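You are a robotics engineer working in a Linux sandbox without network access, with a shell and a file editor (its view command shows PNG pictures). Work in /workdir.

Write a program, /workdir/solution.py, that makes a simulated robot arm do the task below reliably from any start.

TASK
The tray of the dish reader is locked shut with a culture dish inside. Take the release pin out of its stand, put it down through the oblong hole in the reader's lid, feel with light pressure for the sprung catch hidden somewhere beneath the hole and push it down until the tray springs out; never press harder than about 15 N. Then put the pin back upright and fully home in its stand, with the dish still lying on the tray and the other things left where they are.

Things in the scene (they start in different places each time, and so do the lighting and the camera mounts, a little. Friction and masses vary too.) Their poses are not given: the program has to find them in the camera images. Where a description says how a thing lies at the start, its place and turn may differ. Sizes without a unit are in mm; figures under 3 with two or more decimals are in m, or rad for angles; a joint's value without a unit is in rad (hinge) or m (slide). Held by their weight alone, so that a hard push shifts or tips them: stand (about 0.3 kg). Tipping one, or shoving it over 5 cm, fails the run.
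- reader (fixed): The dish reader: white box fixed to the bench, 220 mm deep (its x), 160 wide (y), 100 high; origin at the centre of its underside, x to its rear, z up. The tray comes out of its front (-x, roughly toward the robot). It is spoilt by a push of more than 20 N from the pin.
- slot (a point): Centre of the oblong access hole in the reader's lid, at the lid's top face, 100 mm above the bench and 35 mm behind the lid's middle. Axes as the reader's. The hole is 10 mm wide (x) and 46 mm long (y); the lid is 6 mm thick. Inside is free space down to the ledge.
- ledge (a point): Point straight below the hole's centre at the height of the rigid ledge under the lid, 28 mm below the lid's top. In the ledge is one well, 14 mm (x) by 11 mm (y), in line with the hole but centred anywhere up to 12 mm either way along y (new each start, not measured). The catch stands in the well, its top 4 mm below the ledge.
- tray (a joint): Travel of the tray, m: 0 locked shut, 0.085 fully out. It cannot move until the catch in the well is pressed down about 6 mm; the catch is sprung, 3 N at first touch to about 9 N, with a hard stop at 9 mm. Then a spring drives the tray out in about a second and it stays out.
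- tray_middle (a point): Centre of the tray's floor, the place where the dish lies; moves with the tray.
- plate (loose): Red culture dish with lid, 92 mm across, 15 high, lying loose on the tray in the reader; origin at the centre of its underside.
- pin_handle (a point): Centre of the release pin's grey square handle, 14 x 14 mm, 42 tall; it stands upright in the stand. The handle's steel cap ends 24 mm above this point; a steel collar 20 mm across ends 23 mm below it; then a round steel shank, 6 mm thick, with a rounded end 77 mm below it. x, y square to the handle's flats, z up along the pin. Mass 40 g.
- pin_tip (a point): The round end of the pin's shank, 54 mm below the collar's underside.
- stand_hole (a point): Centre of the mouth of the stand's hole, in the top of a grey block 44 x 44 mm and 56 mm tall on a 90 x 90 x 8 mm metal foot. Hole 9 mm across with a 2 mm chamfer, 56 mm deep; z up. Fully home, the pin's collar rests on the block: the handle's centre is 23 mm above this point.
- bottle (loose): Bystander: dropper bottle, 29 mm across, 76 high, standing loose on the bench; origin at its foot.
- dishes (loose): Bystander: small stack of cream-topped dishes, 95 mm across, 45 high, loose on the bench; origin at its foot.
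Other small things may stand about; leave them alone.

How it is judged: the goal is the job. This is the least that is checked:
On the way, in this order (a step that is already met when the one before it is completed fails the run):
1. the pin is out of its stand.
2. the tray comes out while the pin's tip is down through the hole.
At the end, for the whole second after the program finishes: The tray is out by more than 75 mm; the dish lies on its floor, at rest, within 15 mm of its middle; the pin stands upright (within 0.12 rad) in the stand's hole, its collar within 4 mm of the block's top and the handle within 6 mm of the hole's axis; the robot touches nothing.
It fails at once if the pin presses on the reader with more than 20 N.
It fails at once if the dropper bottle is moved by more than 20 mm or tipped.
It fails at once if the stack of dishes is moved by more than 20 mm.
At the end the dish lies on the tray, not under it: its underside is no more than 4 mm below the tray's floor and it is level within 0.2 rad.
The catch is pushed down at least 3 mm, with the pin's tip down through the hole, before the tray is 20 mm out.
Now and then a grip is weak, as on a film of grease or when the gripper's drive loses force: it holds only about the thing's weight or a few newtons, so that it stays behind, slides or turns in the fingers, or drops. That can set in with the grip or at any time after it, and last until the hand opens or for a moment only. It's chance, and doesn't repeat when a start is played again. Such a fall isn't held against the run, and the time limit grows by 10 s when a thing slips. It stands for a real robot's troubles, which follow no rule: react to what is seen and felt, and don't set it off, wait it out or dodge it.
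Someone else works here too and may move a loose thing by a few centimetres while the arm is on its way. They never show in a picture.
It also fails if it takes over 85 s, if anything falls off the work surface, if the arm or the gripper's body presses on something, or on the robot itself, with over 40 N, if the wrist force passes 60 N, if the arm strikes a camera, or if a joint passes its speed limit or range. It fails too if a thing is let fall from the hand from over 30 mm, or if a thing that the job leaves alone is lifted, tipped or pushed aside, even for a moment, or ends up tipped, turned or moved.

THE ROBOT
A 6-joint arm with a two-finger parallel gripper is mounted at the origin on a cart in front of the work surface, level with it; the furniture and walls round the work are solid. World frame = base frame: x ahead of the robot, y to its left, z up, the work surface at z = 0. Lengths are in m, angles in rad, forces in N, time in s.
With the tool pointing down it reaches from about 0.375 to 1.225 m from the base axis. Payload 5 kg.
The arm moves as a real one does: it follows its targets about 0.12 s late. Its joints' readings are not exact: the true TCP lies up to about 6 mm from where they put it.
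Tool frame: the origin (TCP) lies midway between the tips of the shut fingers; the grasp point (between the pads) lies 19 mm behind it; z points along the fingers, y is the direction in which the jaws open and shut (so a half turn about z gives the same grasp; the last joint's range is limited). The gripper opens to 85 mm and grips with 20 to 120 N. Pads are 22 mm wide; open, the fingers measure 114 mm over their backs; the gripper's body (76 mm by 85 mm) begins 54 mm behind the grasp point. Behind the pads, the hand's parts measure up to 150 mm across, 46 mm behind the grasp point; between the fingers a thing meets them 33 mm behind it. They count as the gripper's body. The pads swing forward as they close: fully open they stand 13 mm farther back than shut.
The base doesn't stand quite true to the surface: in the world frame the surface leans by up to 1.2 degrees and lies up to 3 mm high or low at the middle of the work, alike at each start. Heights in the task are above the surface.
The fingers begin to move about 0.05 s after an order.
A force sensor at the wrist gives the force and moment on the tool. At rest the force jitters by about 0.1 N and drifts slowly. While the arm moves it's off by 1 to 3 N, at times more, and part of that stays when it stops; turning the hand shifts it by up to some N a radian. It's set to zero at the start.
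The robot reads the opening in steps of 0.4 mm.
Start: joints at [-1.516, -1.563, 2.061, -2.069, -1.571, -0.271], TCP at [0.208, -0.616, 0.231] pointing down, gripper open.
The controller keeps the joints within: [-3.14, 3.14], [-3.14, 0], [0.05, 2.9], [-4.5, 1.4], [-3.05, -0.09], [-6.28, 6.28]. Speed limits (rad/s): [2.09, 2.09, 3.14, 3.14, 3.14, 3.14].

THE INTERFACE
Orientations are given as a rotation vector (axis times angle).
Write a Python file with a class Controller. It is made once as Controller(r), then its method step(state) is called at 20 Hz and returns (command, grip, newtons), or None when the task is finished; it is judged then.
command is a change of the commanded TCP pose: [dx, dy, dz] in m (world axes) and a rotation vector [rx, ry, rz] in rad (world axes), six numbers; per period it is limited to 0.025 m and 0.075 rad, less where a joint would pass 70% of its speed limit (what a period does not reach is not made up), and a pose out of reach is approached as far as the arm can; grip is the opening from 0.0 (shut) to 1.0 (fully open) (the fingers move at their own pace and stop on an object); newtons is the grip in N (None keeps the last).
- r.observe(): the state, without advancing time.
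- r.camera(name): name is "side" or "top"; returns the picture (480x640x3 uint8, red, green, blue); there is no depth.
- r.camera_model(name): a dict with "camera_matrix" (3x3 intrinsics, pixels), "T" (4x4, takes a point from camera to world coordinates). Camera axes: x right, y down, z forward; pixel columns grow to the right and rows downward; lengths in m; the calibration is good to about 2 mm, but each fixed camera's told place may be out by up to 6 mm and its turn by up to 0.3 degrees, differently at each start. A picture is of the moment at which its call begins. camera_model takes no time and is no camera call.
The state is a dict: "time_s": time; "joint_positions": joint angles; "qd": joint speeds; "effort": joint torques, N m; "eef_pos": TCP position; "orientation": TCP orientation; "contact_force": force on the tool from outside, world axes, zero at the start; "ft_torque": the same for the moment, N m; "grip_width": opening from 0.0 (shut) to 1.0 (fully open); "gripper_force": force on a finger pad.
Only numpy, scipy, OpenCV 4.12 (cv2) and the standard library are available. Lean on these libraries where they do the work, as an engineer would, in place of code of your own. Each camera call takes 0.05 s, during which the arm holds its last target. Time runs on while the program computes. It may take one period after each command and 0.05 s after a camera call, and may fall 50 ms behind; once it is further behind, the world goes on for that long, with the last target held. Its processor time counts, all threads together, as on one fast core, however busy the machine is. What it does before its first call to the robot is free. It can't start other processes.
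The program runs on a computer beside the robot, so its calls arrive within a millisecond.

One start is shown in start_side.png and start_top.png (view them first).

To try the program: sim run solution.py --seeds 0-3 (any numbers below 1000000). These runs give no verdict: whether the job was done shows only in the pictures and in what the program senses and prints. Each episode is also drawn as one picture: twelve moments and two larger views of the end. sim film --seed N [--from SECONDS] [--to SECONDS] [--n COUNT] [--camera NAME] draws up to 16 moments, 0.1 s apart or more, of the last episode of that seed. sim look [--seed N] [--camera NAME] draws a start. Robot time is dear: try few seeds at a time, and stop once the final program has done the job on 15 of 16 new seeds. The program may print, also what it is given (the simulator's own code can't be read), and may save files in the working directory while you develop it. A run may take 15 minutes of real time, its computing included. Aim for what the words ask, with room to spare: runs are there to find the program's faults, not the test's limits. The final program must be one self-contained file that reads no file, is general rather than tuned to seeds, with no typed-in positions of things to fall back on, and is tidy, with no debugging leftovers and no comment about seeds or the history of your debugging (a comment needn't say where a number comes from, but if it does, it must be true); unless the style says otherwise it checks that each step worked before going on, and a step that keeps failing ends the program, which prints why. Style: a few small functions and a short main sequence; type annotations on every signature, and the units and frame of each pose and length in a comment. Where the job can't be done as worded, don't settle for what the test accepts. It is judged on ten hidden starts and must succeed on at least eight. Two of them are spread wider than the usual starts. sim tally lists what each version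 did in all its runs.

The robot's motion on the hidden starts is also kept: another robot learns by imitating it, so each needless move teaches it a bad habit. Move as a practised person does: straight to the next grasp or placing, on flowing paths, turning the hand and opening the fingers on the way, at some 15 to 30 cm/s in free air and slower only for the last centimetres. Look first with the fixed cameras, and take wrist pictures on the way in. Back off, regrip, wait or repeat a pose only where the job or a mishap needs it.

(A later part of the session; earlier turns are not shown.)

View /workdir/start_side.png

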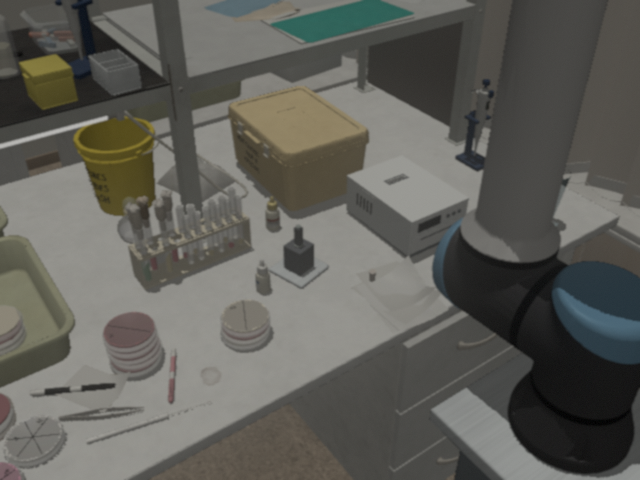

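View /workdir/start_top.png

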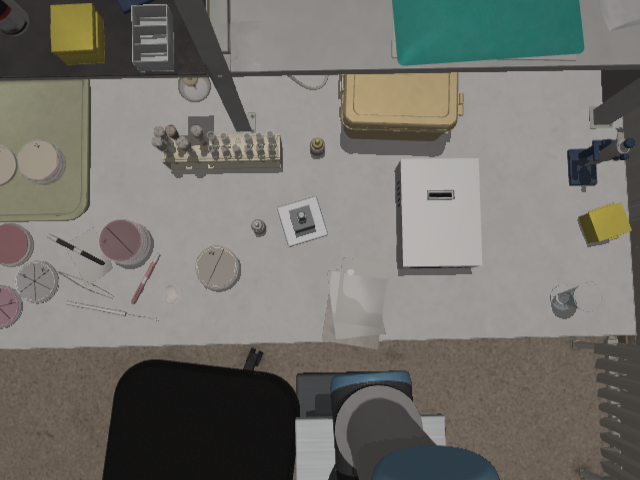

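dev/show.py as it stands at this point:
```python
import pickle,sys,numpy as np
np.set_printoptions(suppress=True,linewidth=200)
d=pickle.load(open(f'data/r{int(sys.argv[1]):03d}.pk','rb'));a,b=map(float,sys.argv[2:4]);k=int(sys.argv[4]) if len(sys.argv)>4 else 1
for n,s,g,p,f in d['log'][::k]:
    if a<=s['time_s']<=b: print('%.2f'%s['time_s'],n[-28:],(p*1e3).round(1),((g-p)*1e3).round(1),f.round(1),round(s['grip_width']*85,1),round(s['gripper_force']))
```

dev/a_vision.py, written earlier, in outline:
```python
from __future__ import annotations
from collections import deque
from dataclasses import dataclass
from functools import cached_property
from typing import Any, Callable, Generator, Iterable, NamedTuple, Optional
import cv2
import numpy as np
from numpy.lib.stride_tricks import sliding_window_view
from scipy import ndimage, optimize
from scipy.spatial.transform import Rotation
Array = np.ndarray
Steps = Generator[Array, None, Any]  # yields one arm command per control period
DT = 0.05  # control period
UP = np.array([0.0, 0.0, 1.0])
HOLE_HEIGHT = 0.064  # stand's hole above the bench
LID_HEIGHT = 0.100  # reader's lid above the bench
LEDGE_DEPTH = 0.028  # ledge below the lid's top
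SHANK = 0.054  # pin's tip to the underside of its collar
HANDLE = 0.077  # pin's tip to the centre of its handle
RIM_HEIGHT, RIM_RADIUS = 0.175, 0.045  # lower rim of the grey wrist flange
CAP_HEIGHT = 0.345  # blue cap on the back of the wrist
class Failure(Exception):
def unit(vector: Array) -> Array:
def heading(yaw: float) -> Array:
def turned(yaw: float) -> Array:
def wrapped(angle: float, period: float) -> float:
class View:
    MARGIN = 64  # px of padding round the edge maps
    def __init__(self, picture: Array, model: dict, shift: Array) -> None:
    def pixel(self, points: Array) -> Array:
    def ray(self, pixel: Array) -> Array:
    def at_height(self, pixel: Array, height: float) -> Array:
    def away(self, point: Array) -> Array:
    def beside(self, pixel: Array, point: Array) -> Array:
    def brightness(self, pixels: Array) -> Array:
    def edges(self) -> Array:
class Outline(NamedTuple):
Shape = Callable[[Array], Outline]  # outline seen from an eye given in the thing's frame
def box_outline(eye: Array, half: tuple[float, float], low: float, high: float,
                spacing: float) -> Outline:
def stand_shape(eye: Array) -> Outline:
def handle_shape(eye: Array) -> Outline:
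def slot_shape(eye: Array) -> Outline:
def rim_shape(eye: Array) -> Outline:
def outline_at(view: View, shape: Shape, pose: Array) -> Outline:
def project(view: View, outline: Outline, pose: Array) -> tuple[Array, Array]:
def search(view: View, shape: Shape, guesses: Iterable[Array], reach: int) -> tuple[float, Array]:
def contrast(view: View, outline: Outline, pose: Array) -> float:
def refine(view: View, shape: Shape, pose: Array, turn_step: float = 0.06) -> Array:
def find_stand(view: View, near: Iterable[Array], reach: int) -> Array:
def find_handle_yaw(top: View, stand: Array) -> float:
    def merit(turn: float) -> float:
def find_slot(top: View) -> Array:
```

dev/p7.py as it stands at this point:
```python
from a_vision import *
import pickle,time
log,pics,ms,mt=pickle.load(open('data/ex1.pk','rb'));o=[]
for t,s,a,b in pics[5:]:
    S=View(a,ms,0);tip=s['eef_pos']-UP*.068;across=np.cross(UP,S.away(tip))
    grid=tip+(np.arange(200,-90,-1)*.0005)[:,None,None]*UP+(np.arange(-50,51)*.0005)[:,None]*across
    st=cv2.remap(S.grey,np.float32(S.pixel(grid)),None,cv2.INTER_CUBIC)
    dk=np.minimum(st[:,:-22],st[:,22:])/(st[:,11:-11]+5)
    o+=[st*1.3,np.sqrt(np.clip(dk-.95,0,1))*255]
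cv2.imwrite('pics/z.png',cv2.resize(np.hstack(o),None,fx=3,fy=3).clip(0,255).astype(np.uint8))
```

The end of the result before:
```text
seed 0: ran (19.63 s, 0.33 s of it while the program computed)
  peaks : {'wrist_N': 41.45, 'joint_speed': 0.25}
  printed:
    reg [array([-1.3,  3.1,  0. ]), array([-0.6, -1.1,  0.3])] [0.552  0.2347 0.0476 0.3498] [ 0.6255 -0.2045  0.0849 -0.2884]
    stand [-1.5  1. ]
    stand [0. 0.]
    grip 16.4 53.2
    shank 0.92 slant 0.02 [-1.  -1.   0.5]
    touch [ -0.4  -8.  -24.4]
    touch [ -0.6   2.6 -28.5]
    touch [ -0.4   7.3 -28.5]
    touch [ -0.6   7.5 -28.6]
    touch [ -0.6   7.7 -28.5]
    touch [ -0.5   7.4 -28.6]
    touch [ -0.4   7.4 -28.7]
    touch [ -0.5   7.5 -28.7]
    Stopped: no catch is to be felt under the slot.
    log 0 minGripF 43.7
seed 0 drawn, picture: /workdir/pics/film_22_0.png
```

```bash
cd /workdir; python3 dev/show.py 0 3.5 19
```

```text
3.52 approach/glide [560.9  57.7 210.1] [-1.9 44.8 -4.1] [-0.1  0.  -0.9] 46.0 0
3.58 approach/glide [560.4  71.6 208.9] [-1.9 44.8 -4.4] [-0.1 -0.  -0.4] 46.0 0
3.62 approach/glide [559.9  85.5 207.6] [-1.8 44.8 -4.7] [-0.1 -0.  -1.6] 46.0 0
3.67 approach/glide [559.4  99.3 206.2] [-1.8 44.7 -5. ] [-0.1 -0.  -0.2] 46.0 0
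3.73 approach/glide [559.  113.2 204.8] [-1.9 44.7 -5.5] [-0.1 -0.   0.1] 46.0 0
3.77 approach/glide [558.5 127.  203.2] [-1.9 44.6 -6.1] [-0.1 -0.1  0.6] 46.0 0
3.83 approach/glide [558.  140.8 201.6] [-1.9 44.5 -6.8] [-0.1 -0.   0.2] 46.0 0
3.88 approach/glide [557.6 154.6 199.7] [-1.9 44.4 -7.8] [-0.1 -0.   0.5] 46.0 0
3.92 approach/glide [557.1 168.4 197.6] [-1.9 43.8 -9.1] [-0.1 -0.  -0.5] 46.0 0
3.98 approach/glide [556.7 182.1 195.2] [ -1.8  41.5 -10.7] [-0.1  0.  -0. ] 46.0 0
4.03 approach/glide [556.2 195.6 192.4] [ -1.6  36.9 -13.1] [-0.1  0.2  0.4] 46.0 0
4.08 approach/glide [555.8 208.3 189.1] [ -1.3  27.1 -17.7] [-0.1  0.4  1.2] 46.0 0
4.12 approach/glide [555.4 219.5 185. ] [ -0.9  16.  -20.9] [-0.1  0.8  0.3] 46.0 0
4.17 approach/glide [555.2 227.6 179.6] [ -0.7   7.8 -21.2] [-0.1  0.9  0.9] 46.0 0
4.22 approach/glide [554.9 232.2 172.9] [ -0.4   3.3 -18.8] [-0.   0.6  0.4] 46.0 0
4.28 approach/glide [554.6 234.2 166.3] [ -0.2   1.3 -15. ] [-0.1  0.3 -0.1] 46.0 0
4.33 approach/glide [554.4 235.  160.5] [  0.1   0.5 -10.7] [-0.2  0.1 -0.8] 46.0 0
4.38 approach/glide [554.3 235.3 156. ] [ 0.1  0.2 -6.9] [-0.1  0.  -0.7] 46.0 0
4.42 approach/glide [554.3 235.4 152.7] [ 0.2  0.1 -3.7] [-0.1  0.  -1. ] 46.0 0
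4.47 take_pin/glide [554.2 235.4 150.7] [-0.1  0.1 -3.3] [-0.  0.  0.] 46.0 0
4.68 take_pin/glide [554.4 235.4 149. ] [-0.9  0.1 -5. ] [-0.  -0.   1.2] 46.0 0
4.73 take_pin/glide [554.5 235.4 148.5] [-1.9  0.2 -9.5] [0.  0.  1.8] 46.0 0
4.78 take_pin/glide [554.2 235.5 146.9] [ -2.6   0.2 -14.7] [ 0.  -0.   1.5] 46.0 0
4.83 take_pin/glide [553.7 235.5 143.9] [ -2.7   0.2 -19.2] [0.  0.  1.4] 46.0 0
4.88 take_pin/glide [552.9 235.6 139.2] [ -2.2   0.1 -21.9] [-0.   0.   2.1] 46.0 0
4.93 take_pin/glide [552.2 235.7 133. ] [ -1.6   0.1 -23.3] [-0.1  0.   1.5] 46.0 0
4.98 take_pin/glide [551.6 235.7 126.2] [ -1.1   0.  -23.9] [-0.1 -0.   1.7] 46.0 0
5.03 take_pin/glide [551.2 235.7 118.9] [ -0.7   0.  -24.2] [-0.   0.   0.6] 46.0 0
5.08 take_pin/glide [550.9 235.8 111.5] [ -0.4  -0.  -24.2] [-0.1  0.  -0.2] 46.0 0
5.13 take_pin/glide [550.8 235.7 104. ] [ -0.2   0.  -24.2] [-0.1 -0.  -0.5] 46.0 0
5.18 take_pin/glide [550.7 235.7  96.4] [ -0.2   0.  -24.2] [-0.1 -0.   0.2] 46.0 0
5.23 take_pin/glide [550.7 235.7  89. ] [ -0.1   0.  -22.8] [-0.   0.   0.5] 46.0 0
5.28 take_pin/glide [550.6 235.8  81.5] [ -0.1  -0.  -19.9] [-0.  -0.   0.1] 46.0 0
5.33 take_pin/glide [550.6 235.7  74.4] [ -0.1   0.  -16. ] [-0.   0.  -0.3] 46.0 0
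5.38 take_pin/glide [550.5 235.7  68.3] [  0.    0.  -11.8] [-0.   0.  -0.1] 46.0 0
5.43 take_pin/glide [550.4 235.7  63.5] [ 0.1  0.1 -7.7] [-0.  -0.  -0.3] 46.0 0
5.48 take_pin/glide [550.4 235.7  60. ] [ 0.2  0.1 -4.4] [-0.  -0.  -0.2] 46.0 0
5.53 take_pin/grip [550.3 235.7  57.7] [ 0.2  0.1 -2.1] [-0.  -0.   0.3] 46.0 0
5.63 take_pin/grip [550.4 235.7  55.9] [ 0.1  0.1 -0.3] [-0.   0.   0.5] 46.0 0
5.68 take_pin/grip [550.7 235.6  55.9] [-0.2  0.2 -0.3] [-5.9 -5.3 25.6] 40.2 13
5.73 take_pin/grip [551.4 235.6  56.5] [-0.9  0.2 -0.9] [-6.6 -6.3 32.2] 32.9 16
5.78 take_pin/grip [552.1 235.6  57. ] [-1.5  0.1 -1.5] [ 7.5 12.  43.6] 25.6 20
5.83 take_pin/grip [552.8 235.9  57.6] [-2.2 -0.1 -2. ] [ 7.4  6.2 25. ] 18.3 29
5.88 release_tray/carry/glide [553.  235.9  -4.4] [-2.5 -0.1 -0.3] [-3.9 -3.2 35.9] 16.4 53
5.93 release_tray/carry/glide [553.  235.8  -4.4] [-2.5 -0.1  3.2] [-2.7 -2.7 32.5] 16.4 52
5.98 release_tray/carry/glide [552.7 235.8  -4.1] [-2.2 -0.1  8.1] [ 3.1 -0.   9.1] 16.1 44
6.03 release_tray/carry/glide [551.4 235.8  -3.3] [-0.9 -0.  14.4] [ 0.   0.1 -1.3] 15.7 44
6.08 release_tray/carry/glide [550.5 235.7  -0.7] [ 0.   0.  20.6] [ 0.4  0.2 -1.9] 15.7 44
6.13 release_tray/carry/glide [550.3 235.7   3.9] [ 0.2  0.1 26.4] [ 0.3  0.1 -1.2] 15.7 44
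6.18 release_tray/carry/glide [550.2 235.7  10.5] [ 0.3  0.1 32.1] [-0.  -0.  -0.3] 15.7 44
6.23 release_tray/carry/glide [550.2 235.7  18.7] [ 0.3  0.1 37.8] [-0.1 -0.  -0.9] 15.7 44
6.28 release_tray/carry/glide [550.3 235.7  28.8] [ 0.3  0.1 41.8] [-0.   0.  -0.7] 15.7 44
6.33 release_tray/carry/glide [550.3 235.7  40.6] [ 0.2  0.1 44. ] [-0.   0.   0.3] 15.7 44
6.38 release_tray/carry/glide [550.5 235.7  53.6] [ 0.   0.  44.9] [-0.1 -0.  -0.1] 15.7 44
6.43 release_tray/carry/glide [550.6 235.8  67.3] [ 0.2 -2.1 45. ] [-0.  -0.  -0.8] 15.7 44
6.48 release_tray/carry/glide [550.8 235.7  81.3] [  1.4 -10.2  41.6] [-0.1  0.2  0.1] 15.7 44
6.53 release_tray/carry/glide [551.  234.9  95.1] [  3.2 -22.1  31.6] [-0.2  0.8  0.9] 15.7 44
6.58 release_tray/carry/glide [551.7 231.6 108. ] [  4.7 -31.9  18.8] [-0.3  1.1  1.8] 15.7 44
6.63 release_tray/carry/glide [553.2 224.4 117.9] [  5.3 -37.9   9. ] [-0.2  0.8  2.8] 15.7 44
6.68 release_tray/carry/glide [555.  214.1 123.5] [  5.6 -40.8   3.3] [-0.1  0.5  3.1] 15.7 44
6.73 release_tray/carry/glide [556.8 202.1 125.8] [  6. -42.   1.] [-0.1  0.2  1.5] 15.7 44
6.78 release_tray/carry/glide [558.7 189.3 126.6] [  6.3 -42.4   0.2] [-0.1  0.1  0.2] 15.7 44
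6.83 release_tray/carry/glide [560.6 176.2 126.8] [  6.5 -42.6   0.1] [-0.1  0.   0.7] 15.7 44
6.88 release_tray/carry/glide [562.7 163.1 126.9] [  6.6 -42.6  -0.1] [-0.   0.   2.1] 15.7 44
6.93 release_tray/carry/glide [564.8 149.9 126.9] [  6.6 -42.6  -0. ] [-0.1  0.   1.2] 15.7 44
6.98 release_tray/carry/glide [566.9 136.7 126.9] [  6.7 -42.6   0. ] [-0.1  0.   0.6] 15.7 44
7.03 release_tray/carry/glide [569.  123.5 126.9] [  6.7 -42.7  -0. ] [-0.   0.   0.8] 15.7 44
7.08 release_tray/carry/glide [571.1 110.3 126.9] [  6.7 -42.7  -0. ] [-0.1  0.   0.8] 15.7 44
7.13 release_tray/carry/glide [573.3  97.1 126.9] [  6.7 -42.7  -0. ] [-0.1  0.   1.6] 15.7 44
7.18 release_tray/carry/glide [575.4  83.9 126.9] [  6.7 -42.7   0. ] [-0.  0.  1.] 15.7 44
7.23 release_tray/carry/glide [577.5  70.7 126.9] [  6.7 -42.7  -0. ] [-0.   0.  -0.3] 15.7 44
7.28 release_tray/carry/glide [579.7  57.6 126.8] [  6.7 -42.7   0. ] [-0.   0.  -0.3] 15.7 44
7.33 release_tray/carry/glide [581.9  44.4 126.9] [  6.7 -42.7  -0. ] [-0.1  0.   0.2] 15.7 44
7.38 release_tray/carry/glide [584.   31.2 126.9] [  6.7 -42.7   0. ] [-0.   0.   0.5] 15.7 44
7.43 release_tray/carry/glide [586.1  17.9 126.9] [  6.7 -42.7  -0. ] [-0.  -0.   0.4] 15.7 44
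7.48 release_tray/carry/glide [588.2   4.7 126.8] [  6.7 -42.7   0. ] [-0.1  0.   0.2] 15.7 44
7.53 release_tray/carry/glide [590.4  -8.4 126.9] [  6.7 -42.7  -0. ] [-0.  0. -0.] 15.7 44
7.58 release_tray/carry/glide [592.6 -21.6 126.9] [  6.7 -42.7  -0. ] [-0.1 -0.  -0.6] 15.7 44
7.63 release_tray/carry/glide [594.7 -34.8 126.9] [  6.7 -42.7   0. ] [-0.1  0.  -0.3] 15.7 44
7.68 release_tray/carry/glide [596.9 -48.  126.9] [  6.7 -42.7  -0. ] [-0.1 -0.   0.5] 15.7 44
7.73 release_tray/carry/glide [599.  -61.2 126.8] [  6.7 -42.7   0.1] [-0.1  0.   0.5] 15.7 44
7.78 release_tray/carry/glide [601.1 -74.4 126.9] [  6.7 -42.7   0. ] [-0.1  0.   0. ] 15.7 44
7.83 release_tray/carry/glide [603.3 -87.6 126.9] [  6.7 -42.7   0. ] [-0.1  0.   0.4] 15.7 44
7.88 release_tray/carry/glide [ 605.4 -100.8  126.9] [  6.7 -42.7  -0. ] [-0.1  0.   1.4] 15.7 44
7.93 release_tray/carry/glide [ 607.5 -114.   126.8] [  6.7 -42.7   0. ] [-0.1  0.1  1.4] 15.7 44
7.98 release_tray/carry/glide [ 609.7 -127.2  126.9] [  6.5 -41.5  -0. ] [-0.1  0.   0.4] 15.7 44
8.03 release_tray/carry/glide [ 611.8 -140.4  126.9] [  6.1 -38.8  -0. ] [-0.  -0.1 -0.3] 15.7 44
8.08 release_tray/carry/glide [ 613.9 -153.2  126.9] [  5.4 -34.8  -0. ] [-0.  -0.2  0.7] 15.7 44
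8.13 release_tray/carry/glide [ 615.8 -165.1  126.9] [  4.7 -30.4  -0. ] [-0.  -0.3  0.2] 15.7 44
8.18 release_tray/carry/glide [ 617.5 -175.8  126.9] [  4.  -25.7  -0. ] [-0.  -0.4  0.4] 15.7 44
8.23 release_tray/carry/glide [ 619.  -185.   126.9] [  3.3 -20.9  -0.1] [-0.  -0.4  1.1] 15.7 44
8.28 release_tray/carry/glide [ 620.2 -192.8  126.9] [  2.5 -16.4  -0. ] [-0.  -0.4 -0.1] 15.7 44
8.33 release_tray/carry/glide [ 621.2 -199.1  126.9] [  1.9 -11.9  -0. ] [ 0.  -0.4  1. ] 15.7 44
8.38 release_tray/carry/glide [ 621.9 -204.   126.9] [ 1.3 -7.9  0. ] [-0.  -0.3  0.9] 15.7 44
8.43 release_tray/carry/glide [ 622.5 -207.5  126.8] [ 0.8 -4.6  0. ] [-0.  -0.3  0.4] 15.7 44
8.48 release_tray/carry/wait [ 622.9 -209.8  126.9] [ 0.3 -2.3  0. ] [-0.  -0.3  0.6] 15.7 44
8.53 release_tray/carry/wait [ 623.1 -211.2  126.8] [ 0.2 -1.   0. ] [ 0.  -0.2 -0.1] 15.7 44
8.58 release_tray/wait [ 622.1 -212.9  127.4] [ 0.1 -0.3  0. ] [-0.1 -0.1 -0. ] 15.7 44
8.68 release_tray/enter/glide [ 622.2 -213.2  127.4] [ 0.1  0.1 -1.7] [-0.  0.  0.] 15.7 44
8.73 release_tray/enter/glide [ 622.2 -213.2  127.3] [ 0.3  0.3 -5.2] [-0.   0.   0.5] 15.7 44
8.78 release_tray/enter/glide [ 622.3 -213.2  126.8] [ 0.5  0.6 -9.9] [-0.   0.   0.9] 15.7 44
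8.83 release_tray/enter/glide [ 622.6 -213.1  125.2] [  0.5   0.8 -14.3] [-0.   0.   0.8] 15.7 44
8.88 release_tray/enter/glide [ 622.8 -213.   122.1] [  0.4   0.8 -17.1] [0.  0.  0.8] 15.7 44
8.93 release_tray/enter/glide [ 623.1 -212.8  117.5] [  0.2   0.6 -18.6] [ 0.  -0.   1.2] 15.7 44
8.98 release_tray/enter/glide [ 623.2 -212.5  112.1] [  0.    0.4 -17.6] [0.  0.  1.3] 15.7 44
9.03 release_tray/enter/glide [ 623.3 -212.4  106.3] [ -0.    0.2 -14.9] [0.  0.  1.5] 15.7 44
9.08 release_tray/enter/glide [ 623.2 -212.2  100.8] [  0.    0.1 -11.1] [0.  0.  0.3] 15.7 44
9.13 release_tray/enter/glide [ 623.1 -212.1   96.2] [ 0.1 -0.  -7.3] [0. 0. 0.] 15.7 44
9.18 release_tray/enter/glide [ 623.  -212.    92.8] [ 0.2 -0.1 -3.9] [ 0.   0.  -0.1] 15.7 44
9.23 release_tray/enter/feel_down [ 623.  -212.    90.7] [ 0.2 -0.1 -2.3] [ 0.   0.  -0.5] 15.7 44
9.28 release_tray/enter/feel_down [ 623.  -212.    89.5] [ 0.2 -0.1 -1.6] [0.  0.  0.4] 15.7 44
9.33 release_tray/enter/feel_down [ 623.1 -212.1   88.9] [ 0.1 -0.1 -1.6] [0.1 0.  0.3] 15.7 44
9.38 release_tray/enter/feel_down [ 623.2 -212.1   88.4] [ 0.  -0.1 -1.6] [0.1 0.  0.2] 15.7 44
9.43 release_tray/enter/feel_down [ 623.2 -212.2   88. ] [ 0.   0.  -1.6] [-0.   0.   0.4] 15.7 44
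9.48 release_tray/enter/feel_down [ 623.2 -212.2   87.4] [ 0.   0.  -1.6] [ 0.1 -0.   0.3] 15.7 44
9.53 release_tray/enter/feel_down [ 623.2 -212.2   86.9] [ 0.   0.  -1.6] [0. 0. 0.] 15.7 44
9.58 release_tray/enter/feel_down [ 623.2 -212.2   86.4] [ 0.  -0.  -1.6] [-0.2  0.1  0.4] 15.7 44
9.63 release_tray/enter/feel_down [ 623.2 -212.1   85.9] [ 0.  -0.  -1.6] [-0.3  0.1  0.5] 15.7 44
9.68 release_tray/enter/feel_down [ 623.2 -212.1   85.4] [ 0.  -0.  -1.6] [-0.4  0.1  0.6] 15.7 44
9.73 release_tray/enter/feel_down [ 623.2 -212.2   84.9] [-0.   0.  -1.6] [-0.5  0.1  0.4] 15.7 44
9.78 release_tray/enter/feel_down [ 623.2 -212.1   84.4] [-0.  -0.  -1.6] [-0.5  0.1  0.5] 15.7 44
9.83 release_tray/enter/feel_down [ 623.2 -212.1   84. ] [-0.   0.  -1.6] [-0.5  0.2  0.8] 15.7 44
9.88 release_tray/enter/feel_down [ 623.1 -212.1   83.4] [ 0.   0.  -1.5] [-0.5  0.1  0.6] 15.7 44
9.93 release_tray/enter/feel_down [ 623.1 -212.1   82.9] [-0.   0.  -1.6] [-0.5  0.1  0.8] 15.7 44
9.98 release_tray/enter/feel_down [ 623.1 -212.1   82.4] [-0.   0.  -1.6] [-0.5  0.1  0.6] 15.7 44
10.03 release_tray/enter/feel_down [ 623.1 -212.2   82. ] [-0.   0.1 -1.6] [-0.5  0.1  0.1] 15.7 44
10.08 release_tray/enter/feel_down [ 623.  -212.1   81.4] [ 0.  -0.  -1.6] [-0.4  0.1  0.5] 15.7 44
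10.13 release_tray/enter/feel_down [ 623.  -212.1   81. ] [ 0.  -0.  -1.6] [-0.3  0.2  0.3] 15.7 44
10.18 release_tray/enter/feel_down [ 623.  -212.1   80.4] [ 0.  -0.  -1.6] [-0.3  0.1  0.5] 15.7 44
10.23 release_tray/enter/feel_down [ 623.  -212.1   79.9] [ 0.   0.  -1.5] [-0.3  0.1  0.4] 15.7 44
10.28 release_tray/enter/feel_down [ 623.  -212.1   79.5] [ 0.   0.  -1.6] [-0.3  0.1  0.3] 15.7 44
10.33 release_tray/enter/feel_down [ 623.  -212.1   79. ] [ 0.   0.  -1.6] [-0.3  0.1  0.4] 15.7 44
10.38 release_tray/enter/feel_down [ 623.  -212.1   78.4] [ 0.1  0.  -1.6] [-0.3  0.1  0.4] 15.7 44
10.43 release_tray/enter/feel_down [ 623.  -212.1   78. ] [ 0.  -0.  -1.6] [-0.3  0.1  0.4] 15.7 44
10.48 release_tray/glide [ 623.  -212.1   77.4] [ 0.  -0.  -3.1] [-0.3  0.1  0.4] 15.7 44
10.53 release_tray/glide [ 622.9 -212.1   76.9] [ 0.1 -0.  -4.5] [-0.5  0.2  0.8] 15.7 44
10.58 release_tray/glide [ 623.  -212.1   76. ] [-0.   0.  -5.6] [-0.7  0.2  1.3] 15.7 44
10.63 release_tray/glide [ 623.  -212.1   74.5] [-0.   0.  -6.2] [-0.7  0.2  0.9] 15.7 44
10.68 release_tray/glide [ 623.  -212.1   72.7] [ 0.   0.  -6.3] [-0.6  0.2  1.3] 15.7 44
10.73 release_tray/glide [ 623.  -212.1   70.8] [ 0.   0.  -6.4] [-0.7  0.2  0.7] 15.7 44
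10.78 release_tray/glide [ 622.9 -212.1   68.8] [ 0.1 -0.  -6.1] [-0.7  0.2  0.8] 15.7 44
10.83 release_tray/glide [ 623.  -212.1   66.8] [ 0.  -0.  -4.9] [-0.7  0.3  0.5] 15.7 44
10.88 release_tray/glide [ 622.9 -212.1   64.9] [ 0.1 -0.  -3. ] [-0.7  0.3  0.6] 15.7 44
10.93 release_tray/touch_down [ 622.9 -212.    63.3] [ 0.1 -0.  -2. ] [-0.5  0.2 -0.5] 15.7 44
10.98 release_tray/touch_down [ 622.8 -212.    62.4] [ 0.1 -0.  -1.5] [-0.5  0.2 -0. ] 15.7 44
11.03 release_tray/touch_down [ 622.8 -212.    61.9] [ 0.1 -0.  -1.5] [-0.7  0.2  0.3] 15.7 44
11.08 release_tray/touch_down [ 622.9 -212.    61.3] [ 0.  -0.  -1.5] [-0.8  0.2  0. ] 15.7 44
11.13 release_tray/touch_down [ 622.9 -212.    60.9] [-0.1  0.  -1.5] [-0.7  0.2  0.7] 15.7 44
11.18 ay/press_if_sprung/feel_down [ 622.9 -212.1   60.5] [-0.2  0.1 -0.5] [-1.4  0.6  4.8] 15.7 44
11.23 ay/press_if_sprung/feel_down [ 623.  -212.2   60.3] [-0.6  0.3 -0.3] [-2.3  1.   9. ] 15.7 45
11.28 ay/press_if_sprung/feel_down [ 623.  -212.2   60.2] [-0.8  0.5 -0.3] [-2.   1.   7.8] 15.7 45
11.33 release_tray/sweep [ 622.9 -212.1   60.2] [-0.6  0.9 -0.1] [-1.1  0.5  6.2] 15.7 45
11.38 release_tray/sweep [ 622.8 -212.1   60.4] [-0.4  1.3 -0.1] [-0.4  0.1  5.9] 15.7 44
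11.43 release_tray/sweep [ 622.7 -211.8   60.4] [-0.2  1.5 -0.2] [ 0.  -0.7  4.5] 15.7 44
11.48 release_tray/sweep [ 622.7 -211.6   60.5] [ 0.   1.7 -0.3] [ 0.  -1.1  3.4] 15.7 44
11.53 release_tray/sweep [ 622.8 -211.1   60.5] [ 0.2  1.8 -0.2] [-0.1 -0.9  3.6] 15.7 44
11.58 release_tray/sweep [ 622.8 -210.7   60.5] [ 0.3  1.8 -0.3] [-0.2 -1.   3.3] 15.7 44
11.63 release_tray/sweep [ 622.9 -210.2   60.5] [ 0.3  1.8 -0.2] [-0.3 -0.9  3.9] 15.7 44
11.68 release_tray/sweep [ 623.1 -209.7   60.5] [ 0.3  1.8 -0.2] [-0.2 -0.9  3.6] 15.7 44
11.73 release_tray/sweep [ 623.3 -209.2   60.5] [ 0.3  1.8 -0.3] [-0.2 -0.8  3.3] 15.7 44
11.78 release_tray/sweep [ 623.4 -208.8   60.5] [ 0.3  1.8 -0.3] [-0.2 -0.8  3.1] 15.7 44
11.83 release_tray/sweep [ 623.6 -208.2   60.5] [ 0.3  1.7 -0.3] [-0.1 -0.6  2.6] 15.7 44
11.88 release_tray/sweep [ 623.7 -207.7   60.5] [ 0.3  1.7 -0.3] [ 0.  -0.3  1.9] 15.7 44
11.93 release_tray/sweep [ 623.9 -207.2   60.4] [ 0.4  1.7 -0.3] [ 0.1 -0.   1.9] 15.7 44
11.98 release_tray/sweep [ 624.  -206.7   60.4] [ 0.4  1.6 -0.4] [0.1 0.1 0.9] 15.7 44
12.03 release_tray/sweep [ 624.1 -206.2   60.2] [ 0.5  1.6 -0.4] [ 0.1  0.1 -0.1] 15.7 44
12.08 release_tray/sweep [ 624.2 -205.7   60.1] [ 0.5  1.5 -0.4] [0.  0.  0.1] 15.7 44
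12.13 release_tray/sweep [ 624.4 -205.2   60. ] [ 0.6  1.5 -0.4] [ 0. -0.  0.] 15.7 44
12.18 release_tray/sweep [ 624.5 -204.8   59.9] [ 0.5  1.5 -0.4] [ 0. -0.  0.] 15.7 44
12.23 release_tray [ 624.7 -204.3   59.7] [ 0.6  1.6 -0.4] [0.  0.  0.3] 15.7 44
12.28 release_tray [ 624.9 -203.8   59.5] [ 0.5  1.5 -0.4] [-0.   0.   0.1] 15.7 44
12.33 release_tray [ 625.  -203.4   59.4] [ 0.5  1.6 -0.4] [0.  0.  0.6] 15.7 44
12.38 release_tray/touch_down [ 625.1 -202.8   59.3] [ 0.4  1.  -0.7] [-0.   0.   0.4] 15.7 44
12.43 release_tray/touch_down [ 625.3 -202.4   59.1] [ 0.2  0.6 -1.1] [0.  0.1 0.3] 15.7 44
12.48 release_tray/touch_down [ 625.4 -202.1   58.9] [ 0.1  0.3 -1.4] [0.1 0.1 0.5] 15.7 44
12.53 release_tray/touch_down [ 625.5 -201.9   58.6] [ 0.   0.1 -1.5] [0.  0.  0.4] 15.7 44
12.58 release_tray/touch_down [ 625.5 -201.8   58.1] [ 0.   0.1 -1.6] [0.  0.  0.3] 15.7 44
12.63 release_tray/touch_down [ 625.5 -201.8   57.7] [ 0.   0.  -1.6] [0.  0.  0.4] 15.7 44
12.68 release_tray/touch_down [ 625.5 -201.8   57.2] [-0.   0.  -1.6] [0.  0.  0.2] 15.7 44
12.73 release_tray/touch_down [ 625.5 -201.7   56.6] [ 0.  -0.  -0.4] [-0.   0.1  1.9] 15.7 44
12.78 ay/press_if_sprung/feel_down [ 625.6 -201.9   56.3] [-0.2  0.1 -0.5] [-0.4  0.4  5.1] 15.7 44
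12.83 ay/press_if_sprung/feel_down [ 625.7 -201.9   56.3] [-0.2  0.2 -0.5] [-0.5  0.5  4.8] 15.7 44
12.88 ay/press_if_sprung/feel_down [ 625.7 -201.9   56.3] [-0.3  0.2 -0.5] [-0.6  0.5  4.9] 15.7 44
12.93 release_tray/sweep [ 625.7 -201.9   56.2] [-0.2  0.7 -0.2] [-0.6  0.4  5.2] 15.7 44
12.98 release_tray/sweep [ 625.7 -201.9   56.1] [-0.   1.2 -0.2] [-0.6  0.2  5.1] 15.7 44
13.03 release_tray/sweep [ 625.7 -201.7   56.2] [ 0.1  1.5 -0.2] [-0.6 -0.5  4.6] 15.7 44
13.08 release_tray/sweep [ 625.7 -201.5   56.2] [ 0.3  1.7 -0.2] [-0.4 -0.9  4.3] 15.7 44
13.13 release_tray/sweep [ 625.9 -201.    56.3] [ 0.3  1.7 -0.2] [-0.3 -0.9  4. ] 15.7 44
13.18 release_tray/sweep [ 626.  -200.6   56.3] [ 0.3  1.7 -0.2] [-0.3 -0.8  3.8] 15.7 44
13.23 release_tray/sweep [ 626.2 -200.1   56.3] [ 0.4  1.8 -0.3] [-0.3 -0.9  3.3] 15.7 44
13.28 release_tray/sweep [ 626.4 -199.7   56.3] [ 0.4  1.8 -0.3] [-0.7 -1.4  3. ] 15.7 44
13.33 release_tray/sweep [ 626.5 -199.3   56.3] [ 0.4  1.8 -0.3] [-1.2 -2.7  3.2] 15.7 44
13.38 release_tray/sweep [ 626.7 -198.9   56.3] [ 0.4  1.9 -0.3] [-1.6 -3.9  2.8] 15.7 44
13.43 release_tray [ 626.8 -198.5   56.3] [ 0.4  2.  -0.3] [-2.1 -5.   3. ] 15.7 44
13.48 release_tray [ 626.9 -198.2   56.3] [ 0.4  2.2 -0.3] [-2.4 -5.8  2.7] 15.7 44
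13.53 release_tray [ 627.1 -197.7   56.3] [ 0.3  2.2 -0.3] [-2.6 -6.3  2.8] 15.7 44
13.58 ay/press_if_sprung/feel_down [ 627.2 -197.3   56.3] [ 0.   1.5 -0.6] [-2.7 -6.9  2.8] 15.7 44
13.63 ay/press_if_sprung/feel_down [ 627.3 -196.9   56.3] [-0.2  0.7 -0.6] [-2.8 -7.4  2.6] 15.7 44
13.68 ay/press_if_sprung/feel_down [ 627.4 -196.7   56.3] [-0.4  0.1 -0.5] [-2.9 -7.3  3.8] 15.7 44
13.73 ay/press_if_sprung/feel_down [ 627.4 -196.9   56.3] [-0.6 -0.1 -0.5] [-2.7 -6.6  4.5] 15.7 44
13.78 release_tray [ 627.3 -197.1   56.2] [-0.4  0.6 -0.2] [-2.5 -6.3  4.6] 15.7 44
13.83 release_tray [ 627.2 -197.3   56.2] [-0.2  1.3 -0.2] [-2.4 -6.   4.3] 15.7 44
13.88 release_tray [ 627.1 -197.4   56.3] [ 0.1  1.8 -0.3] [-2.2 -6.4  3.1] 15.7 44
13.93 ay/press_if_sprung/feel_down [ 627.1 -197.1   56.3] [-0.1  1.2 -0.6] [-2.2 -7.   2.7] 15.7 44
13.98 ay/press_if_sprung/feel_down [ 627.2 -196.9   56.4] [-0.3  0.5 -0.6] [-2.3 -7.3  3.2] 15.7 44
14.03 ay/press_if_sprung/feel_down [ 627.2 -196.7   56.3] [-0.4  0.  -0.5] [-2.3 -7.2  3.8] 15.7 44
14.08 release_tray [ 627.2 -196.9   56.3] [-0.3  0.7 -0.2] [-2.2 -6.7  4.3] 15.7 44
14.13 release_tray [ 627.1 -197.1   56.3] [-0.1  1.4 -0.2] [-2.2 -6.5  4. ] 15.7 44
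14.18 release_tray [ 627.1 -197.2   56.3] [ 0.1  1.9 -0.3] [-2.2 -6.9  3. ] 15.7 44
14.23 ay/press_if_sprung/feel_down [ 627.1 -196.9   56.4] [-0.   1.3 -0.6] [-2.3 -7.3  2.5] 15.7 44
14.28 ay/press_if_sprung/feel_down [ 627.2 -196.6   56.4] [-0.2  0.6 -0.6] [-2.4 -7.6  2.4] 15.7 44
14.33 ay/press_if_sprung/feel_down [ 627.3 -196.5   56.3] [-0.4  0.1 -0.5] [-2.4 -7.6  3.5] 15.7 44
14.38 ay/press_if_sprung/feel_down [ 627.3 -196.7   56.3] [-0.5 -0.1 -0.5] [-2.3 -7.1  4.1] 15.7 44
14.43 ay/press_if_sprung/feel_down [ 627.2 -196.9   56.3] [-0.6 -0.3 -0.5] [-2.2 -6.7  3.8] 15.7 44
14.48 ay/press_if_sprung/feel_down [ 627.1 -197.2   56.3] [-0.6 -0.4 -0.5] [-2.1 -6.3  4.2] 15.7 44
14.53 ay/press_if_sprung/feel_down [ 627.  -197.5   56.2] [-0.6 -0.4 -0.5] [-1.9 -5.9  4.4] 15.7 44
14.58 ay/press_if_sprung/feel_down [ 626.9 -197.9   56.2] [-0.7 -0.4 -0.5] [-1.8 -5.4  3.9] 15.7 44
14.63 ay/press_if_sprung/feel_down [ 626.8 -198.1   56.2] [-0.7 -0.5 -0.5] [-1.6 -5.   4. ] 15.7 44
14.68 ay/press_if_sprung/feel_down [ 626.6 -198.5   56.1] [-0.6 -0.5 -0.5] [-1.4 -4.5  4.1] 15.7 44
14.73 ay/press_if_sprung/feel_down [ 626.6 -198.8   56.2] [-0.7 -0.6 -0.5] [-1.1 -3.3  4.5] 15.7 45
14.78 ay/press_if_sprung/feel_down [ 626.5 -199.1   56.1] [-0.7 -0.5 -0.5] [-0.7 -2.1  4.9] 15.7 45
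14.83 ay/press_if_sprung/feel_down [ 626.4 -199.4   56.1] [-0.6 -0.4 -0.5] [-0.4 -1.   4.6] 15.7 46
14.88 ay/press_if_sprung/feel_down [ 626.2 -199.6   56. ] [-0.5 -0.1 -0.5] [ 0.  -0.2  4.5] 15.7 46
14.93 ay/press_if_sprung/feel_down [ 626.2 -199.8   56. ] [-0.4  0.1 -0.5] [0.2 0.5 4.8] 15.7 47
14.98 ay/press_if_sprung/feel_down [ 626.2 -199.8   56. ] [-0.4  0.2 -0.5] [0.3 0.8 5. ] 15.7 47
15.03 release_tray/sweep [ 626.1 -199.8   55.9] [-0.1  0.7 -0.2] [0.3 0.8 5.1] 15.7 47
15.08 release_tray/sweep [ 626.1 -199.8   55.9] [ 0.   1.1 -0.2] [0.2 0.6 5.2] 15.7 47
15.13 release_tray/sweep [ 626.2 -199.6   56. ] [ 0.2  1.3 -0.2] [-0.  -0.1  4.5] 15.7 47
15.18 release_tray/sweep [ 626.3 -199.4   56.1] [ 0.2  1.6 -0.2] [-0.4 -1.3  4. ] 15.7 46
15.23 release_tray/sweep [ 626.4 -199.1   56.1] [ 0.3  1.8 -0.2] [-0.8 -2.7  3.6] 15.7 45
15.28 release_tray/sweep [ 626.5 -198.8   56.1] [ 0.4  1.9 -0.3] [-1.3 -3.9  3.3] 15.7 45
15.33 release_tray [ 626.7 -198.5   56.2] [ 0.4  2.1 -0.3] [-1.8 -5.1  2.9] 15.7 44
15.38 release_tray [ 626.9 -198.1   56.2] [ 0.3  2.2 -0.3] [-2.1 -5.9  3.1] 15.7 44
15.43 release_tray [ 627.  -197.7   56.2] [ 0.3  2.3 -0.3] [-2.4 -6.4  2.7] 15.7 44
15.48 ay/press_if_sprung/feel_down [ 627.2 -197.3   56.2] [ 0.   1.5 -0.6] [-2.6 -7.   3. ] 15.7 44
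15.53 ay/press_if_sprung/feel_down [ 627.3 -196.9   56.3] [-0.2  0.7 -0.6] [-2.7 -7.4  2.7] 15.7 44
15.58 ay/press_if_sprung/feel_down [ 627.4 -196.7   56.2] [-0.4  0.1 -0.5] [-2.8 -7.4  3.6] 15.7 44
15.63 ay/press_if_sprung/feel_down [ 627.3 -196.8   56.1] [-0.5 -0.1 -0.5] [-2.6 -6.7  4.2] 15.7 44
15.68 ay/press_if_sprung/feel_down [ 627.3 -197.    56.1] [-0.6 -0.3 -0.5] [-2.4 -6.4  4.2] 15.7 44
15.73 ay/press_if_sprung/feel_down [ 627.2 -197.3   56.1] [-0.7 -0.4 -0.5] [-2.3 -6.   4.6] 15.7 44
15.78 ay/press_if_sprung/feel_down [ 627.1 -197.6   56.1] [-0.7 -0.4 -0.5] [-2.1 -5.6  4.3] 15.7 44
15.83 ay/press_if_sprung/feel_down [ 627.  -198.    56.1] [-0.7 -0.4 -0.5] [-1.9 -5.2  4.4] 15.7 44
15.88 ay/press_if_sprung/feel_down [ 626.8 -198.3   56.1] [-0.7 -0.5 -0.5] [-1.7 -4.8  4.4] 15.7 44
15.93 ay/press_if_sprung/feel_down [ 626.7 -198.6   56.1] [-0.7 -0.6 -0.5] [-1.4 -4.1  4.3] 15.7 44
15.98 ay/press_if_sprung/feel_down [ 626.6 -198.9   56.1] [-0.7 -0.6 -0.5] [-1.  -2.9  4.5] 15.7 45
16.03 ay/press_if_sprung/feel_down [ 626.4 -199.2   56. ] [-0.6 -0.5 -0.5] [-0.5 -1.7  4.9] 15.7 45
16.08 ay/press_if_sprung/feel_down [ 626.4 -199.5   56. ] [-0.6 -0.2 -0.5] [-0.1 -0.5  4.8] 15.7 46
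16.13 ay/press_if_sprung/feel_down [ 626.3 -199.7   56. ] [-0.5 -0.  -0.5] [ 0.  -0.1  5.1] 15.7 46
16.18 ay/press_if_sprung/feel_down [ 626.2 -199.8   55.9] [-0.4  0.1 -0.5] [0.2 0.4 5.2] 15.7 47
16.23 ay/press_if_sprung/feel_down [ 626.2 -199.9   55.9] [-0.4  0.2 -0.5] [0.2 0.6 5.1] 15.7 47
16.28 release_tray/sweep [ 626.2 -199.9   55.9] [-0.2  0.7 -0.2] [0.3 0.6 5.2] 15.7 47
16.33 release_tray/sweep [ 626.2 -199.9   55.9] [ 0.   1.1 -0.2] [0.2 0.5 5.3] 15.7 47
16.38 release_tray/sweep [ 626.2 -199.7   55.9] [ 0.2  1.4 -0.2] [ 0.  -0.3  4.4] 15.7 47
16.43 release_tray/sweep [ 626.3 -199.4   56. ] [ 0.3  1.6 -0.2] [-0.3 -1.4  3.8] 15.7 46
16.48 release_tray/sweep [ 626.5 -199.1   56. ] [ 0.3  1.8 -0.3] [-0.7 -2.6  3.4] 15.7 45
16.53 release_tray/sweep [ 626.6 -198.8   56.1] [ 0.4  1.9 -0.3] [-1.3 -4.   3.3] 15.7 45
16.58 release_tray [ 626.8 -198.5   56.1] [ 0.4  2.1 -0.3] [-1.8 -5.2  3.1] 15.7 44
16.63 release_tray [ 626.9 -198.1   56.1] [ 0.3  2.1 -0.3] [-2.2 -5.9  3. ] 15.7 44
16.68 release_tray [ 627.  -197.7   56.1] [ 0.3  2.2 -0.3] [-2.4 -6.4  2.8] 15.7 44
16.73 ay/press_if_sprung/feel_down [ 627.2 -197.2   56.2] [ 0.   1.4 -0.6] [-2.6 -7.   2.8] 15.7 44
16.78 ay/press_if_sprung/feel_down [ 627.3 -196.8   56.2] [-0.2  0.7 -0.6] [-2.7 -7.4  2.6] 15.7 44
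16.83 ay/press_if_sprung/feel_down [ 627.4 -196.6   56.1] [-0.4  0.1 -0.5] [-2.8 -7.4  3.7] 15.7 44
16.88 ay/press_if_sprung/feel_down [ 627.4 -196.9   56.1] [-0.6 -0.1 -0.5] [-2.7 -6.7  4.5] 15.7 44
16.93 release_tray [ 627.3 -197.    56. ] [-0.4  0.6 -0.2] [-2.5 -6.4  4.4] 15.7 44
16.98 release_tray [ 627.2 -197.3   56.1] [-0.2  1.4 -0.2] [-2.4 -6.1  4.4] 15.7 44
17.03 release_tray [ 627.1 -197.3   56.1] [ 0.1  1.9 -0.2] [-2.3 -6.5  3.5] 15.7 44
17.08 ay/press_if_sprung/feel_down [ 627.2 -197.1   56.2] [-0.1  1.3 -0.6] [-2.3 -7.   3.1] 15.7 44
17.13 ay/press_if_sprung/feel_down [ 627.2 -196.8   56.2] [-0.2  0.6 -0.6] [-2.3 -7.4  3. ] 15.7 44
17.18 ay/press_if_sprung/feel_down [ 627.2 -196.7   56.2] [-0.4  0.1 -0.5] [-2.3 -7.3  3.5] 15.7 44
17.23 ay/press_if_sprung/feel_down [ 627.2 -196.9   56.1] [-0.5 -0.1 -0.5] [-2.2 -6.9  4.1] 15.7 44
17.28 ay/press_if_sprung/feel_down [ 627.1 -197.1   56.1] [-0.6 -0.3 -0.5] [-2.1 -6.5  4.2] 15.7 44
17.33 ay/press_if_sprung/feel_down [ 627.1 -197.4   56.1] [-0.7 -0.4 -0.5] [-2.  -6.1  4. ] 15.7 44
17.38 ay/press_if_sprung/feel_down [ 627.  -197.7   56.1] [-0.6 -0.5 -0.5] [-1.8 -5.6  4.1] 15.7 44
17.43 ay/press_if_sprung/feel_down [ 626.9 -198.    56.1] [-0.7 -0.5 -0.5] [-1.7 -5.2  4. ] 15.7 44
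17.48 ay/press_if_sprung/feel_down [ 626.8 -198.4   56.1] [-0.7 -0.5 -0.5] [-1.6 -4.8  4. ] 15.7 44
17.53 ay/press_if_sprung/feel_down [ 626.6 -198.7   56. ] [-0.7 -0.6 -0.5] [-1.3 -3.9  3.8] 15.7 44
17.58 ay/press_if_sprung/feel_down [ 626.5 -199.    56. ] [-0.7 -0.5 -0.5] [-0.9 -2.6  4.1] 15.7 45
17.63 ay/press_if_sprung/feel_down [ 626.4 -199.3   55.9] [-0.6 -0.4 -0.5] [-0.5 -1.4  4.2] 15.7 46
17.68 ay/press_if_sprung/feel_down [ 626.3 -199.5   55.9] [-0.6 -0.2 -0.5] [-0.2 -0.6  4.8] 15.7 46
17.73 ay/press_if_sprung/feel_down [ 626.3 -199.7   55.9] [-0.5 -0.  -0.5] [0.  0.3 5. ] 15.7 47
17.78 ay/press_if_sprung/feel_down [ 626.2 -199.8   55.8] [-0.4  0.1 -0.5] [0.2 0.7 5. ] 15.7 47
17.83 ay/press_if_sprung/feel_down [ 626.2 -199.9   55.9] [-0.4  0.3 -0.5] [0.2 0.9 5. ] 15.7 47
17.88 release_tray/sweep [ 626.2 -199.9   55.8] [-0.2  0.7 -0.2] [0.3 0.8 5. ] 15.7 47
17.93 release_tray/sweep [ 626.2 -199.8   55.8] [ 0.   1.2 -0.2] [0.2 0.5 5.1] 15.7 47
17.98 release_tray/sweep [ 626.2 -199.6   55.8] [ 0.2  1.4 -0.2] [ 0.  -0.2  4.3] 15.7 47
18.03 release_tray/sweep [ 626.3 -199.4   55.9] [ 0.3  1.6 -0.2] [-0.3 -1.4  3.9] 15.7 46
18.08 release_tray/sweep [ 626.5 -199.1   56. ] [ 0.3  1.8 -0.2] [-0.8 -2.8  3.7] 15.7 45
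18.13 release_tray/sweep [ 626.6 -198.8   55.9] [ 0.4  1.9 -0.3] [-1.3 -4.   3.4] 15.7 45
18.18 release_tray [ 626.8 -198.4   56. ] [ 0.4  2.  -0.3] [-1.8 -5.2  2.6] 15.7 44
18.23 release_tray [ 626.9 -198.1   56.1] [ 0.4  2.2 -0.3] [-2.1 -6.   2.8] 15.7 44
18.28 release_tray [ 627.1 -197.7   56. ] [ 0.3  2.3 -0.3] [-2.4 -6.5  2.8] 15.7 44
18.33  [ 627.2 -197.3   56.1] [ 0.2  1.9 -0.4] [-2.5 -7.1  2.9] 15.7 44
```

```bash
cd /workdir; cat > dev/p8.py <<'E'
from a_vision import *
import pickle,sys
o=[]
for k in sys.argv[1:]:
  d=pickle.load(open(f'data/r{int(k):03d}.pk','rb'))
  for n,s,a in [p for p in d['pics'] if p[0]=='side'][1:4]:
    S=View(a,d['side'],0);p=s['eef_pos'];e=wrist_error_side(S,p);S.eye+=e;lat=np.cross(S.away(p),UP);print(e*1e3,p,s['grip_width']*85)
    xs=np.arange(-.05,.05,.0002);zs=np.arange(.06,-.1,-.0002)
    uv=S.pixel(p+xs[None,:,None]*lat+zs[:,None,None]*UP).astype(np.float32)
    im=cv2.remap(np.sqrt(S.grey/200)*255,uv,None,cv2.INTER_CUBIC);im=cv2.cvtColor(np.clip(im,0,255).astype(np.uint8),cv2.COLOR_GRAY2BGR)
    for z in range(-90,60,10): cv2.line(im,(0,(60-z)*5),(20,(60-z)*5),(0,0,255));cv2.putText(im,str(z),(22,(60-z)*5),0,.5,(0,0,255))
    Rm=Rotation.from_rotvec(s['orientation']).as_matrix();w=s['grip_width']*.0425+.0004
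    for sg in(1,-1):
        Q=p+np.array([[.011,sg*w,0],[-.011,sg*w,0],[-.011,sg*(w+.0075),0],[.011,sg*(w+.0075),0]])@Rm.T
        X=np.array([S.beside(S.pixel(q),p) for q in Q])-p
        cv2.polylines(im,[np.c_[250+X@lat*5000,300-X[:,2]*5000].astype(int)],True,(0,255,255))
    o.append(im)
cv2.imwrite('pics/z.png',np.vstack([np.hstack(o[i:i+3]) for i in range(0,len(o),3)]))
E
python3 dev/p8.py 0
```

View /workdir/pics/z.png

```text
[-0.60675295 -1.08217527  0.25015653] [0.55428035 0.2353821  0.14962866] 46.02540983606557
[-0.94993284 -1.68770983  0.5777746 ] [0.55031592 0.23567407 0.0576754 ] 46.02540983606557
[0.09257834 0.09390584 3.05721441] [ 0.62317588 -0.21181418  0.18884127] 15.707084309133489
```

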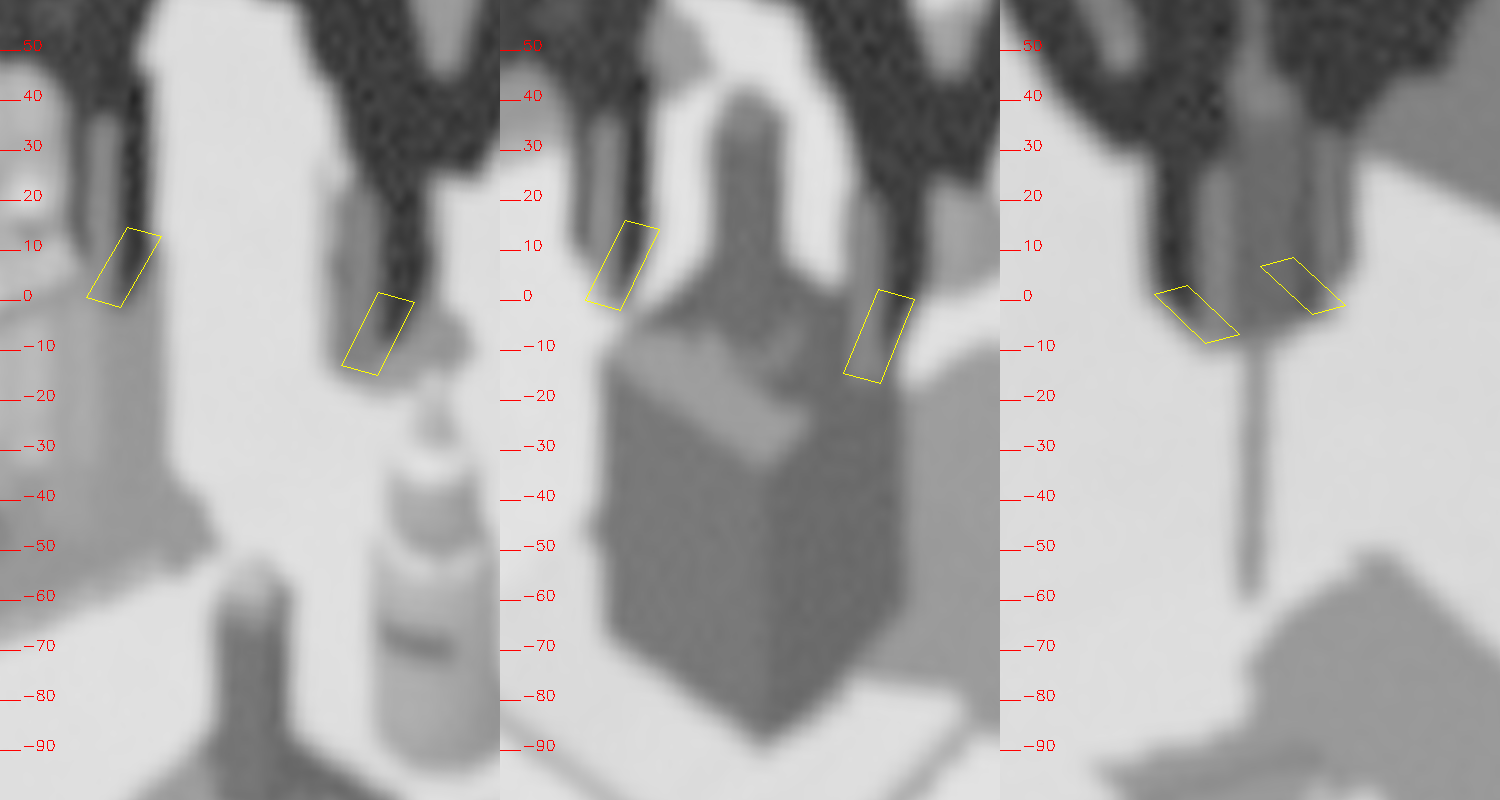

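```bash
cd /workdir; python3 - <<'E'
import pickle,numpy as np
np.set_printoptions(suppress=True,precision=2,linewidth=200)
d=pickle.load(open('data/r000.pk','rb'))
for n,s,g,p,f in d['log']:
    if 5.4<s['time_s']<6.1 or 13.3<s['time_s']<13.6: print(s['time_s'],s['contact_force'],s['ft_torque'],s['orientation'])
E
sim film --seed 0 --from 5.4 --to 6.3 --n 4 --camera side
```

```text
5.4333 [-0.51 -0.24 -1.05] [-0.02  0.03 -0.01] [ 2.86 -1.3  -0.  ]
5.4833 [-0.64 -0.31 -0.96] [-0.02  0.03  0.01] [ 2.86 -1.3  -0.  ]
5.5333 [-0.29 -0.13 -0.52] [-0.01  0.03  0.  ] [ 2.86 -1.3  -0.  ]
5.6333 [-0.84  0.37 -0.31] [-0.    0.03  0.  ] [ 2.86 -1.3  -0.  ]
5.6833 [-6.59 -5.27 24.81] [-1.88  2.08 -0.03] [ 2.86 -1.3   0.  ]
5.7333 [-6.91 -6.54 31.44] [-2.2   2.32 -0.01] [-2.86  1.3  -0.  ]
5.7833 [10.96 20.33 42.87] [ 4.18 -2.6   0.02] [-2.86  1.3  -0.01]
5.8333 [ 6.93  4.63 24.22] [ 2.16 -2.56 -0.04] [-2.86  1.3  -0.01]
5.8833 [-4.22 -2.87 35.12] [-1.12  1.37 -0.05] [-2.86  1.3  -0.01]
5.9333 [-2.65 -2.17 31.7 ] [-0.97  0.95 -0.05] [-2.86  1.3  -0.01]
5.9833 [4.33 0.55 8.35] [-0.01 -1.08 -0.01] [-2.86  1.3  -0.01]
6.0333 [-0.46  0.47 -2.13] [0.04 0.01 0.01] [-2.86  1.3  -0.  ]
6.0833 [-0.05  1.12 -2.64] [ 0.07 -0.13  0.01] [ 2.86 -1.3  -0.  ]
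13.3333 [-2.62 -3.24  2.5 ] [-0.96  0.46  0.02] [ 3.11 -0.45  0.  ]
13.3833 [-2.89 -4.39  2.1 ] [-1.4   0.62  0.02] [ 3.11 -0.45  0.  ]
13.4333 [-3.77 -5.15  2.25] [-1.77  0.77  0.02] [ 3.11 -0.45  0.  ]
13.4833 [-4.21 -5.88  2.  ] [-2.04  0.88  0.02] [ 3.11 -0.45  0.  ]
13.5333 [-4.2  -6.18  2.07] [-2.22  0.97  0.03] [ 3.11 -0.45  0.  ]
13.5833 [-4.01 -7.4   2.11] [-2.44  1.01  0.02] [ 3.11 -0.45  0.  ]
picture: /workdir/pics/part_0_0.png
```

View /workdir/pics/part_0_0.png

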